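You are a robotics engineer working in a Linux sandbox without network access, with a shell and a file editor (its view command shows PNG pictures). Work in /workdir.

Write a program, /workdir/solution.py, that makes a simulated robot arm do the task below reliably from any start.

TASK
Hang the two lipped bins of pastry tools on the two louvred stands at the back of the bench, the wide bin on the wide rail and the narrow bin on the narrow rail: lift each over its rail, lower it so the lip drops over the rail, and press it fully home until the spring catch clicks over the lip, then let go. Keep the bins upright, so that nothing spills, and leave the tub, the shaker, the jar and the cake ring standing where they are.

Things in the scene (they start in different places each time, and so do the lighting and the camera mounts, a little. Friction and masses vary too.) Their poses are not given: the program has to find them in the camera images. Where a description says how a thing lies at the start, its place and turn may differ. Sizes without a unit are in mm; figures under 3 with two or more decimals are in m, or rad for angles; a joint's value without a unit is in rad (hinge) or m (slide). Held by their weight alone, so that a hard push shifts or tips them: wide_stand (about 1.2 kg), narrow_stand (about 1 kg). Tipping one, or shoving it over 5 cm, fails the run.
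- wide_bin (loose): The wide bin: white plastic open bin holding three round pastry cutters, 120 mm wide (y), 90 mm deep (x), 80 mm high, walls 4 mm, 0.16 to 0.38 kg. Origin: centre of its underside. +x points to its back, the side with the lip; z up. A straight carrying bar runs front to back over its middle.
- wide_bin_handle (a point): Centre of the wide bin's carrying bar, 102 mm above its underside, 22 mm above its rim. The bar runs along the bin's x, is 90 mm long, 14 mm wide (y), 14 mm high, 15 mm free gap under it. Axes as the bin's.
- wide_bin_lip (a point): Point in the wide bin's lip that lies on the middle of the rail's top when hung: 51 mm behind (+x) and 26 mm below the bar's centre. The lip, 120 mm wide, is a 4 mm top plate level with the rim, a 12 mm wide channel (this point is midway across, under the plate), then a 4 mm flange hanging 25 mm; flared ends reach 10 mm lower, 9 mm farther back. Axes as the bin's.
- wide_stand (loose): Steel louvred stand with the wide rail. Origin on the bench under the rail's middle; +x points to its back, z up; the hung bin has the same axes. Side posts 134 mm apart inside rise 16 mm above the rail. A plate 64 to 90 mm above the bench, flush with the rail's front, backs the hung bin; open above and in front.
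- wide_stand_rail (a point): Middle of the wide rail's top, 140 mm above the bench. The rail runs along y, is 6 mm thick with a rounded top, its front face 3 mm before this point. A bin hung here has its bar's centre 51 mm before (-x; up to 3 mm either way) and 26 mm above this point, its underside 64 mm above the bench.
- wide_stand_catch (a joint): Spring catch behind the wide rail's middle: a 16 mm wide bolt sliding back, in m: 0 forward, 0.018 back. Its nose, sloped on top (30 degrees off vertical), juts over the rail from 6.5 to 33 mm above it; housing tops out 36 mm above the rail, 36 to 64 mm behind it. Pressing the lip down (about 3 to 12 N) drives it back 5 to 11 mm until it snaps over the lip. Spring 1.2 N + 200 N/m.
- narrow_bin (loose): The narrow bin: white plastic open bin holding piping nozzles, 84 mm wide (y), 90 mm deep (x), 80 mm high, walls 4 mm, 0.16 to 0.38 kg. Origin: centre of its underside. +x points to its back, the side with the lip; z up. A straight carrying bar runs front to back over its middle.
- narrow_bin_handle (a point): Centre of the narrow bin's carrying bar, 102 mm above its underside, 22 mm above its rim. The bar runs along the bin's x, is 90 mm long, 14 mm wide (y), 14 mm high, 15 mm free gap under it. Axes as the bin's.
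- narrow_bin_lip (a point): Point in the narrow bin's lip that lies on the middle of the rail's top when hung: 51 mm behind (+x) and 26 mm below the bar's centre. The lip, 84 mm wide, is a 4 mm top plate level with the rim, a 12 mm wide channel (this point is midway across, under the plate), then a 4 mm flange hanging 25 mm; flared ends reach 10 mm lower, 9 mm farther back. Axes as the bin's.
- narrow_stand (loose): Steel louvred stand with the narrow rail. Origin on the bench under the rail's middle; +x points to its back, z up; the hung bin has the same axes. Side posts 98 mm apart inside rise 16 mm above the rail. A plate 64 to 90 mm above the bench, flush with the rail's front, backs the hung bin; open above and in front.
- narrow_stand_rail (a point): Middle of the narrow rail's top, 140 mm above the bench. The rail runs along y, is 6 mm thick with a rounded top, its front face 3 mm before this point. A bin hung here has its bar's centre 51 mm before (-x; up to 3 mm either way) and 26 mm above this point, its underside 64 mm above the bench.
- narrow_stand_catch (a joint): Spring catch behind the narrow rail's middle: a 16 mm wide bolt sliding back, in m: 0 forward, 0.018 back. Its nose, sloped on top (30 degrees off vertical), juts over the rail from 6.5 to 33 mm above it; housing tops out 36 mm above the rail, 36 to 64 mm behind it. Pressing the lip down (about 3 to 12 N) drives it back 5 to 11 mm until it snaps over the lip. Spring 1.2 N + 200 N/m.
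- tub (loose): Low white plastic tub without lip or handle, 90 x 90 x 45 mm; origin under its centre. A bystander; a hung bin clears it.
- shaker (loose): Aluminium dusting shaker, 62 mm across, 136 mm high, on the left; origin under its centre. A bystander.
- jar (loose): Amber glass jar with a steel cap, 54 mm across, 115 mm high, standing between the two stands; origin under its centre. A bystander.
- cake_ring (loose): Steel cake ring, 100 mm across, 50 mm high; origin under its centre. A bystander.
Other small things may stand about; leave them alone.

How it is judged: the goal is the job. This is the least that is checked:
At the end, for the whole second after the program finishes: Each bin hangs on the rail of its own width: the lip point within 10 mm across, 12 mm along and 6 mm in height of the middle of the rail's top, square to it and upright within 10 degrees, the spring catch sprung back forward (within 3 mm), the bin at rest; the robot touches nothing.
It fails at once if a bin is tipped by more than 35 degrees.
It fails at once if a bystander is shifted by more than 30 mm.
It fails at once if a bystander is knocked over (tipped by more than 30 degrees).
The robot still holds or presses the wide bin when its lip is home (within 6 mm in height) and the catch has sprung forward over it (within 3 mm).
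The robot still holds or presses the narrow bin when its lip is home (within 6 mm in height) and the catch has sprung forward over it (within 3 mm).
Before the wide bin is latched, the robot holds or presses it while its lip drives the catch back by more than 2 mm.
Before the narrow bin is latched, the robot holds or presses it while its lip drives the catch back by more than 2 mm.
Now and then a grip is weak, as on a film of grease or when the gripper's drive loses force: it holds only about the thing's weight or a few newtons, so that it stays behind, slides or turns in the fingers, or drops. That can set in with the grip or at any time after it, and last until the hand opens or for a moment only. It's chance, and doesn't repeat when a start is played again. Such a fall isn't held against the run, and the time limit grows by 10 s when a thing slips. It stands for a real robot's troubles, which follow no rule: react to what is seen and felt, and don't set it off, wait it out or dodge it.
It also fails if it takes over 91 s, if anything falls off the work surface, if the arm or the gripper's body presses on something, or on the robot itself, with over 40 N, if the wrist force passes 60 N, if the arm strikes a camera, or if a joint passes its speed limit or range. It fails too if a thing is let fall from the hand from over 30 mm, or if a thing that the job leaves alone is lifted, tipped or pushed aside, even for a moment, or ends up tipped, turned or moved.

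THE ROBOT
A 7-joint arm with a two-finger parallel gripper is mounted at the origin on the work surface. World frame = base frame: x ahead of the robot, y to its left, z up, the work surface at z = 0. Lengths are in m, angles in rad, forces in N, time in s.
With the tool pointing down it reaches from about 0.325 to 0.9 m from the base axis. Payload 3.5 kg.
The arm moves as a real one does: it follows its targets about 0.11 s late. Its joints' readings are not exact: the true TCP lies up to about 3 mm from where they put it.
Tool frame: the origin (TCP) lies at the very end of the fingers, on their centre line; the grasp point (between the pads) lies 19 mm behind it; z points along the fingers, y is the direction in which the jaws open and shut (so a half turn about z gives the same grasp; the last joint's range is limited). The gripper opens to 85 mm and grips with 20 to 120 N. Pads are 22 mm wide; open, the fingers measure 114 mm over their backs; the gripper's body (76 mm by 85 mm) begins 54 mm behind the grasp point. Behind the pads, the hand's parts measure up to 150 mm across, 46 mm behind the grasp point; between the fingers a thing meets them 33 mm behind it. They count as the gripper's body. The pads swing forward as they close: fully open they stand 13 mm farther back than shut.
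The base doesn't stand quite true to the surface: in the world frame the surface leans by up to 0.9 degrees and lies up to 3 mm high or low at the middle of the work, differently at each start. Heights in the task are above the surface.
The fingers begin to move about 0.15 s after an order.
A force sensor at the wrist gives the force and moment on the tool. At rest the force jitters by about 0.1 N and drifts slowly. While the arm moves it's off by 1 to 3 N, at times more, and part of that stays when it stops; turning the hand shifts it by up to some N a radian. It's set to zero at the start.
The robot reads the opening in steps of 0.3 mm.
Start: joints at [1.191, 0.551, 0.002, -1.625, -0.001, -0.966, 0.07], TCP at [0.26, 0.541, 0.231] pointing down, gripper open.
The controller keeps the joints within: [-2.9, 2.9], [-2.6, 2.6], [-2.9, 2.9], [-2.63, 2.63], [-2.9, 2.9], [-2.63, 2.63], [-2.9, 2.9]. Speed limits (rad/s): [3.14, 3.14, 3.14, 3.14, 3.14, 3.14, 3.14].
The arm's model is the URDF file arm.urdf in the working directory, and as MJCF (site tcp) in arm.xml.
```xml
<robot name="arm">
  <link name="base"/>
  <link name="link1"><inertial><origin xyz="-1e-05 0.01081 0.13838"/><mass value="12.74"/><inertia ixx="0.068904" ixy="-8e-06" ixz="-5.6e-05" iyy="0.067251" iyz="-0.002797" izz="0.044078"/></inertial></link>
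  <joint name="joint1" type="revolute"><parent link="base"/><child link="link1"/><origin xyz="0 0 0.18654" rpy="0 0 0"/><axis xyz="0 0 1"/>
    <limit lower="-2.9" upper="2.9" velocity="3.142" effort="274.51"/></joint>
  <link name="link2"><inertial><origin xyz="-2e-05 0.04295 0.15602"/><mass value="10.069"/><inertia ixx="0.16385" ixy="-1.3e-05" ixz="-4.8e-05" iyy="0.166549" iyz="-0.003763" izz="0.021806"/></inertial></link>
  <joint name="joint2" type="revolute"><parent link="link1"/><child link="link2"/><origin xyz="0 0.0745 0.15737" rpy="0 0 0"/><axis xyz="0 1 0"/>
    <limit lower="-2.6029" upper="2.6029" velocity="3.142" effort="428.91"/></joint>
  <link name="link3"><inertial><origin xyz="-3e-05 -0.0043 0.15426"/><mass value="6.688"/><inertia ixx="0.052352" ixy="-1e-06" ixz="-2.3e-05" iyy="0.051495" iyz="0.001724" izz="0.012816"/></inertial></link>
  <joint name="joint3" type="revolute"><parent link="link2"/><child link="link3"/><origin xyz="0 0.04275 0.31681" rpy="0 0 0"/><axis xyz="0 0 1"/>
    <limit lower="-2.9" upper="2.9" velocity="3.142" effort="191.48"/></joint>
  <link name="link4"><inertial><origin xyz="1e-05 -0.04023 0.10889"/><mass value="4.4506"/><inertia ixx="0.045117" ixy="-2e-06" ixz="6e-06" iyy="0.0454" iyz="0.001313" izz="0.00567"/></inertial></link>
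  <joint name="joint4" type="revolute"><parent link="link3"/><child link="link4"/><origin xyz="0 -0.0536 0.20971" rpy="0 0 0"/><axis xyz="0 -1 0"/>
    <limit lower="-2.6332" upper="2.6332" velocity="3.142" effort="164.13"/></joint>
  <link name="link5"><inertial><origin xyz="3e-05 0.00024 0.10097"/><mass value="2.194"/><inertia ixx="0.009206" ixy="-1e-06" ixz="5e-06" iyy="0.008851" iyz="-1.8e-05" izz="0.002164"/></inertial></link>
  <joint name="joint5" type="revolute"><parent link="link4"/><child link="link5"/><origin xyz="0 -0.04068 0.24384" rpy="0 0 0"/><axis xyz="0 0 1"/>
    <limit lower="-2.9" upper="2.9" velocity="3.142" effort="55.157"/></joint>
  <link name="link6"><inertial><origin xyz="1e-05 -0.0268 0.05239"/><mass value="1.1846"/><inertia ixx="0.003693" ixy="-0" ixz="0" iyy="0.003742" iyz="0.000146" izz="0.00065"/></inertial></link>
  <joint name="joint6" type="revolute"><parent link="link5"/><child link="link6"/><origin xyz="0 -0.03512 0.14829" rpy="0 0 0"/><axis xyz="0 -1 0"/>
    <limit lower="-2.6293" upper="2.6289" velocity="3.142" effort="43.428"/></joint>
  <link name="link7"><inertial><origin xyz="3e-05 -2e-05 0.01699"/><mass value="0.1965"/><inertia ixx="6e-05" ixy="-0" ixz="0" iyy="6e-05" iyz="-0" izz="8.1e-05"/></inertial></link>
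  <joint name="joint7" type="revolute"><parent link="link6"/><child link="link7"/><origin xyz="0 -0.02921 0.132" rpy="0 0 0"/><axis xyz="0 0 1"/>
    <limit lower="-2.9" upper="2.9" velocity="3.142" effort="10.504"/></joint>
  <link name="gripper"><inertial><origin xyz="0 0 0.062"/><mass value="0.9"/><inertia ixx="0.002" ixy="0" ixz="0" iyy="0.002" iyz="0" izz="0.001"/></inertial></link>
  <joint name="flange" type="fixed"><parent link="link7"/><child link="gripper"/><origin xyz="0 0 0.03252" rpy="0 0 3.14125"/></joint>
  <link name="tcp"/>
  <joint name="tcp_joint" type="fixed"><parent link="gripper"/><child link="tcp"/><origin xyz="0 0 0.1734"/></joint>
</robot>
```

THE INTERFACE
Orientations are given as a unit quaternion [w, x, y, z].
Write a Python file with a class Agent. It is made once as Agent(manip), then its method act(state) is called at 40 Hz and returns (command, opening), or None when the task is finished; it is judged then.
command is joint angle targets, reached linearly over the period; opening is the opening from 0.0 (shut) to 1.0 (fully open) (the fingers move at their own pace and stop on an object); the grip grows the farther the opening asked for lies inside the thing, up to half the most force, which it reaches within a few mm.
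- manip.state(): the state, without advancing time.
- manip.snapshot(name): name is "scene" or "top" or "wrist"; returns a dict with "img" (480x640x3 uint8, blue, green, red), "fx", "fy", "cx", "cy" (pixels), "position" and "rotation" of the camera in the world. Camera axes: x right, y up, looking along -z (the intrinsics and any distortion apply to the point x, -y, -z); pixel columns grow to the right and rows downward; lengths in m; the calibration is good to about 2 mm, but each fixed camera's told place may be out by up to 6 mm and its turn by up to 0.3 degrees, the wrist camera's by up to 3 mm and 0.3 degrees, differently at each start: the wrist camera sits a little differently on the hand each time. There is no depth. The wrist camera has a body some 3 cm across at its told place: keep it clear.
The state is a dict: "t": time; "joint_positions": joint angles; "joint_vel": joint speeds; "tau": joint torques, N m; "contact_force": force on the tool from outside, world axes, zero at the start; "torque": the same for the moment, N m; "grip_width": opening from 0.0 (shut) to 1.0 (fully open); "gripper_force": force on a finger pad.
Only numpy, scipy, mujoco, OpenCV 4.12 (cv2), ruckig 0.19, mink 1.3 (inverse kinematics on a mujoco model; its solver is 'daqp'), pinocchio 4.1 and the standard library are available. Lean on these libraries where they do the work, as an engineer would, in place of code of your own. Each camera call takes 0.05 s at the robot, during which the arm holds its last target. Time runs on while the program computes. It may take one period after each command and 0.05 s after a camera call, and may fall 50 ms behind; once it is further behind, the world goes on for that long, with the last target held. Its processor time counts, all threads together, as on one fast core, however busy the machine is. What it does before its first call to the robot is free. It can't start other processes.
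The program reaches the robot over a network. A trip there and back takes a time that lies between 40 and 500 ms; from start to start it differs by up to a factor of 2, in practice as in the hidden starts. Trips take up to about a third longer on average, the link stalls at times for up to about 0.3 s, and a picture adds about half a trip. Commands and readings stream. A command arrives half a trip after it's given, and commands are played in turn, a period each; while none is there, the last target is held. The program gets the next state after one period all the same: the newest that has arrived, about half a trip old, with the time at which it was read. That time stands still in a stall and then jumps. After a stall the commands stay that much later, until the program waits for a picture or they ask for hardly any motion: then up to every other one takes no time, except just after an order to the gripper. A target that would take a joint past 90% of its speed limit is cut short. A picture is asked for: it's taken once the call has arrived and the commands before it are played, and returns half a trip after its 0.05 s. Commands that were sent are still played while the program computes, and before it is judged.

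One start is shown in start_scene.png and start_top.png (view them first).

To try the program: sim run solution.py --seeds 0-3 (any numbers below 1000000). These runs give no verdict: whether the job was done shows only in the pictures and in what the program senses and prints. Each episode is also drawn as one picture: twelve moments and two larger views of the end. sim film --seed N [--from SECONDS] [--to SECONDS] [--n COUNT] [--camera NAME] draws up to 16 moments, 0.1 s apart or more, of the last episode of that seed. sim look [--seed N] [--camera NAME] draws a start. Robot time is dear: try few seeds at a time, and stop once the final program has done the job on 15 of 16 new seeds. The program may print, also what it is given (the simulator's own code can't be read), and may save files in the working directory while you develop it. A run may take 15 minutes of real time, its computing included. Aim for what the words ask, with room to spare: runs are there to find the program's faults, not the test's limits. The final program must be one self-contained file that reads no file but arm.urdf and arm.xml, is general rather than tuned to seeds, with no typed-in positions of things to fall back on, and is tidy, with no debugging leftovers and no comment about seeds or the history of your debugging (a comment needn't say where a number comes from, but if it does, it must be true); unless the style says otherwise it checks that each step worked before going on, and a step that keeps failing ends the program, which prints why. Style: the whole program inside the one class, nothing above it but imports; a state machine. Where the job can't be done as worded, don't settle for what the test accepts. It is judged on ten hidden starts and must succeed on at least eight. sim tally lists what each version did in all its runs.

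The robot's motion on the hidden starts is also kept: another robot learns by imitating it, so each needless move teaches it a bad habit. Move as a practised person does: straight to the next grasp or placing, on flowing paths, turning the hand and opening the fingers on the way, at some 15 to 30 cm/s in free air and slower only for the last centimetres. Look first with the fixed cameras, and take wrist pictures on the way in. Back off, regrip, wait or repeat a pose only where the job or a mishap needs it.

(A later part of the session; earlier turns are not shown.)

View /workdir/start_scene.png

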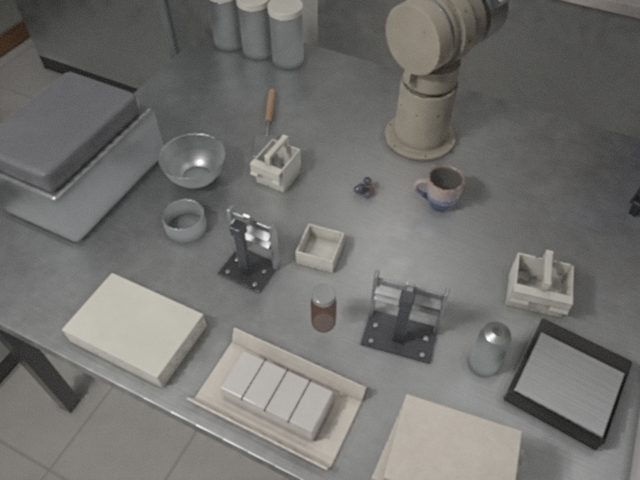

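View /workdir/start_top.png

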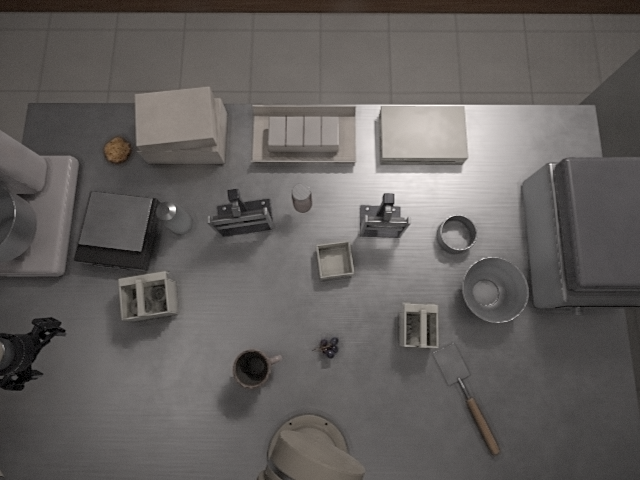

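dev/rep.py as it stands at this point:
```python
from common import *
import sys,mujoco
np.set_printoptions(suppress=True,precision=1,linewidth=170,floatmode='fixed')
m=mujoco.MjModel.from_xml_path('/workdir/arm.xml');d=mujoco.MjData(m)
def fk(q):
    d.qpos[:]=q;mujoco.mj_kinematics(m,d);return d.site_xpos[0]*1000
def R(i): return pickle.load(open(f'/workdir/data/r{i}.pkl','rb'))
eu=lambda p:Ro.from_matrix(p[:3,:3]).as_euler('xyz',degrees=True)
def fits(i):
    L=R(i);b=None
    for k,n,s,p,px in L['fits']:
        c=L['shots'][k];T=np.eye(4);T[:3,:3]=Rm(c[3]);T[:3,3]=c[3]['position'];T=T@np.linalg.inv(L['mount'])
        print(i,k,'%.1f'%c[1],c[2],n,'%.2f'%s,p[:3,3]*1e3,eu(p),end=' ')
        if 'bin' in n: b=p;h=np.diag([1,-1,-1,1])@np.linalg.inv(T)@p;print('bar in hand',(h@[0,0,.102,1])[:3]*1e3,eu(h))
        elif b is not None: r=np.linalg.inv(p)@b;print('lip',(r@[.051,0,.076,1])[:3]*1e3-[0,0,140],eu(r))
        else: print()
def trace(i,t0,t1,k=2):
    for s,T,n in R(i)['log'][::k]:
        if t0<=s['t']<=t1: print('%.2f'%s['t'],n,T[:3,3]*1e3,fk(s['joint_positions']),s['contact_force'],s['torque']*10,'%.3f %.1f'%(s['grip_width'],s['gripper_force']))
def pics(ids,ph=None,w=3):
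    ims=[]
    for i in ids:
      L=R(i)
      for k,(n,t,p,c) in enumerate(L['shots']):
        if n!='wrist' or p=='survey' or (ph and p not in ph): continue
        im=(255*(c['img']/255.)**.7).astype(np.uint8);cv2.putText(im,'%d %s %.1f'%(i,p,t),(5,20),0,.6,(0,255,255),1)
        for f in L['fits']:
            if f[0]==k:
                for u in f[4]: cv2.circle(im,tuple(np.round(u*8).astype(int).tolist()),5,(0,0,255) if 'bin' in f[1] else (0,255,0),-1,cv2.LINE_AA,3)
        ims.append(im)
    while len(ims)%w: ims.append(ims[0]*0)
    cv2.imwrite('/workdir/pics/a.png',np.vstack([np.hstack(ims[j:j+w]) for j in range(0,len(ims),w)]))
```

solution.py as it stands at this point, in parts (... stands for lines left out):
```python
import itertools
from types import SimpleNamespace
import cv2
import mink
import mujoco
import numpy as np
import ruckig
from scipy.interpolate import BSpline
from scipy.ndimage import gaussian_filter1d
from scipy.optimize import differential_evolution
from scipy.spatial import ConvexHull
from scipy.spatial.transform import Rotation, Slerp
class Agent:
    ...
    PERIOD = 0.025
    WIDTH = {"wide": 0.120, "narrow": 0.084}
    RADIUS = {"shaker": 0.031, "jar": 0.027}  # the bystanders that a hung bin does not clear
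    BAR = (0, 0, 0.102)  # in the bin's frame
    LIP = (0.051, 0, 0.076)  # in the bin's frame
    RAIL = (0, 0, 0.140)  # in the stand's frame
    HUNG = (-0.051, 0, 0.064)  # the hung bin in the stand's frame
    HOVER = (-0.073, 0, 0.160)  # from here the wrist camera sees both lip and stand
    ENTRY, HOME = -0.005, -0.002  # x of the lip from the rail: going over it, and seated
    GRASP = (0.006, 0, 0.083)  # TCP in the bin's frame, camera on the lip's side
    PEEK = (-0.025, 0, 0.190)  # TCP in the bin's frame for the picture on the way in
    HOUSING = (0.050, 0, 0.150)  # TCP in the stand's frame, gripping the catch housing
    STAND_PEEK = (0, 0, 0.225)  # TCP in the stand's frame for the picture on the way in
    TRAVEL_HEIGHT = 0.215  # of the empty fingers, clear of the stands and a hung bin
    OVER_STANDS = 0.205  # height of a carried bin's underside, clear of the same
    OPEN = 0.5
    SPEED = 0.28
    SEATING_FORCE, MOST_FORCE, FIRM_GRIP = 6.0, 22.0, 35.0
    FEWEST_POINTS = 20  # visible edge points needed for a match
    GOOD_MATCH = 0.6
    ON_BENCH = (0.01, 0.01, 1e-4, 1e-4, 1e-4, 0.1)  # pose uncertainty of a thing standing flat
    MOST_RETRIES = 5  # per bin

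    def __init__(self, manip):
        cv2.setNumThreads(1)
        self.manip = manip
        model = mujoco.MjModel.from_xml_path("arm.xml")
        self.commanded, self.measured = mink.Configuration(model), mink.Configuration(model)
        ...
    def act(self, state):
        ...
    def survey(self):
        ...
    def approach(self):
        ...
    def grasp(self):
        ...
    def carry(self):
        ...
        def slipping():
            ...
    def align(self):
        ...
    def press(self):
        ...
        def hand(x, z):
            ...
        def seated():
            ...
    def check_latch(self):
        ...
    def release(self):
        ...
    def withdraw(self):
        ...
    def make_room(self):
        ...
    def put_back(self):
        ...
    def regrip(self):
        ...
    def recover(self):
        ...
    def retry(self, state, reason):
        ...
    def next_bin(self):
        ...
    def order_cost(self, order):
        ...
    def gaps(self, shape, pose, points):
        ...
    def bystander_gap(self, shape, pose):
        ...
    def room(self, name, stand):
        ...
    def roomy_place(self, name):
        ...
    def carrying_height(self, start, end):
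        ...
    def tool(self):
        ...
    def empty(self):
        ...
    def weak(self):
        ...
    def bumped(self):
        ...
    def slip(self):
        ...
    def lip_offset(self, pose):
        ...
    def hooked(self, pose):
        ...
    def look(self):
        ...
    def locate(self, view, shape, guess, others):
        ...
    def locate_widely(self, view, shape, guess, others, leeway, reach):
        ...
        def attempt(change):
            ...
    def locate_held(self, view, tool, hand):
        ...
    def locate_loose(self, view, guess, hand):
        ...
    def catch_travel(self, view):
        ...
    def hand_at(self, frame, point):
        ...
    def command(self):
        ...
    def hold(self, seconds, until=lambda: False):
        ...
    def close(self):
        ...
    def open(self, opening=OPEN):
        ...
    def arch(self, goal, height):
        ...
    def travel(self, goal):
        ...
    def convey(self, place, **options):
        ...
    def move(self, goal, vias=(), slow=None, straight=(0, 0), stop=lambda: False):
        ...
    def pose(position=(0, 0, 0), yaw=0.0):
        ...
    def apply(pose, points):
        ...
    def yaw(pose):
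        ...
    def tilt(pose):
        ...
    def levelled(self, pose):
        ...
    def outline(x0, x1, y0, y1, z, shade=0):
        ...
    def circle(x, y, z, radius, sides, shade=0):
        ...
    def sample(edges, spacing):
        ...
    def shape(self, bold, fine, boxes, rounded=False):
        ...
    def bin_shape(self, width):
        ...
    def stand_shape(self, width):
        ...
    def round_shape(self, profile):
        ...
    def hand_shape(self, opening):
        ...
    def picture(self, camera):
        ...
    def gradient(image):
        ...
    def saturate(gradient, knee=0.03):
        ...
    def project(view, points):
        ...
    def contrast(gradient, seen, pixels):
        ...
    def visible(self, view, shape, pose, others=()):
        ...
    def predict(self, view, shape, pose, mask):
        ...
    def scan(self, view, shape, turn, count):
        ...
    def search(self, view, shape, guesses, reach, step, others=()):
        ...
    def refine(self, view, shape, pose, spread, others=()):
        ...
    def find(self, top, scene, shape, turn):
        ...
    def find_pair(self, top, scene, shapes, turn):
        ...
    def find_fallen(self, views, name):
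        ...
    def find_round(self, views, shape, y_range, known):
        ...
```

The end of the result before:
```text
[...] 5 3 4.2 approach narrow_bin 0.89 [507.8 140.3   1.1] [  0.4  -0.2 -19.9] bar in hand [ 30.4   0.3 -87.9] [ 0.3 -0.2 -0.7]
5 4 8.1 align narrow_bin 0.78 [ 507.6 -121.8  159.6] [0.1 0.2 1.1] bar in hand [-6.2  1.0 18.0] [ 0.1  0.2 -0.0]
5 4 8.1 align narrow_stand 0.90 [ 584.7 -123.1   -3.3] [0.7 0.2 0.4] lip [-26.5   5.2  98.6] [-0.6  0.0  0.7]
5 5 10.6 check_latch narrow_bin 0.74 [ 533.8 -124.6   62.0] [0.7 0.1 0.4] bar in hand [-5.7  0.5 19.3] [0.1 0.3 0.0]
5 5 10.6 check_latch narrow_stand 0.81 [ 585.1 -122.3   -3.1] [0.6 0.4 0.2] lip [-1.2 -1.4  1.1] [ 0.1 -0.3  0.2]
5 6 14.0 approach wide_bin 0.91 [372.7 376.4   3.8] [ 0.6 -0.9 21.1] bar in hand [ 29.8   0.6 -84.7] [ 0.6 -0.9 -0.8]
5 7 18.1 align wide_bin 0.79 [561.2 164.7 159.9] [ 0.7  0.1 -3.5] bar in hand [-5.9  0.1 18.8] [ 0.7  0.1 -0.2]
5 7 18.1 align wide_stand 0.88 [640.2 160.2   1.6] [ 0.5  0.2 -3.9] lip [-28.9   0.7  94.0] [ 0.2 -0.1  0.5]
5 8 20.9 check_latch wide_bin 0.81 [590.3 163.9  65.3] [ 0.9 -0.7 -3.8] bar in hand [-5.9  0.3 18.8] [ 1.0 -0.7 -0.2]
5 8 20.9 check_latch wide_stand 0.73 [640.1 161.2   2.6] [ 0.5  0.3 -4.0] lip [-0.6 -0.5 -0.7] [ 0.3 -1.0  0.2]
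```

```bash
cd /workdir/dev; sed -i 's/^    MOST_RETRIES = 5/    MOST_EASING = 0.042  # the farthest that any corner of a stand is moved to make room\n&/' ../solution.py
cat >> rep.py <<'E'
def zoom(pairs,box=(90,0,470,200),k=2.5,w=2):
    ims=[]
    for i,j in pairs:
        L=R(i);c=L['shots'][j][3];im=cv2.resize((255*(c['img']/255.)**.7).astype(np.uint8)[box[1]:box[3],box[0]:box[2]],None,fx=k,fy=k,interpolation=cv2.INTER_CUBIC)
        for f in L['fits']:
            if f[0]==j:
                for u in f[4]: cv2.circle(im,tuple(np.round(((u-box[:2]+.5)*k-.5)*8).astype(int).tolist()),8,(0,0,255),-1,cv2.LINE_AA,3)
        ims.append(im)
    cv2.imwrite('/workdir/pics/a.png',np.vstack([np.hstack(ims[j:j+w]) for j in range(0,len(ims),w)]))
E
python -c "
from rep import *
zoom([(2,4),(2,9),(3,4),(3,7),(5,4),(5,7)])"
```

View /workdir/pics/a.png

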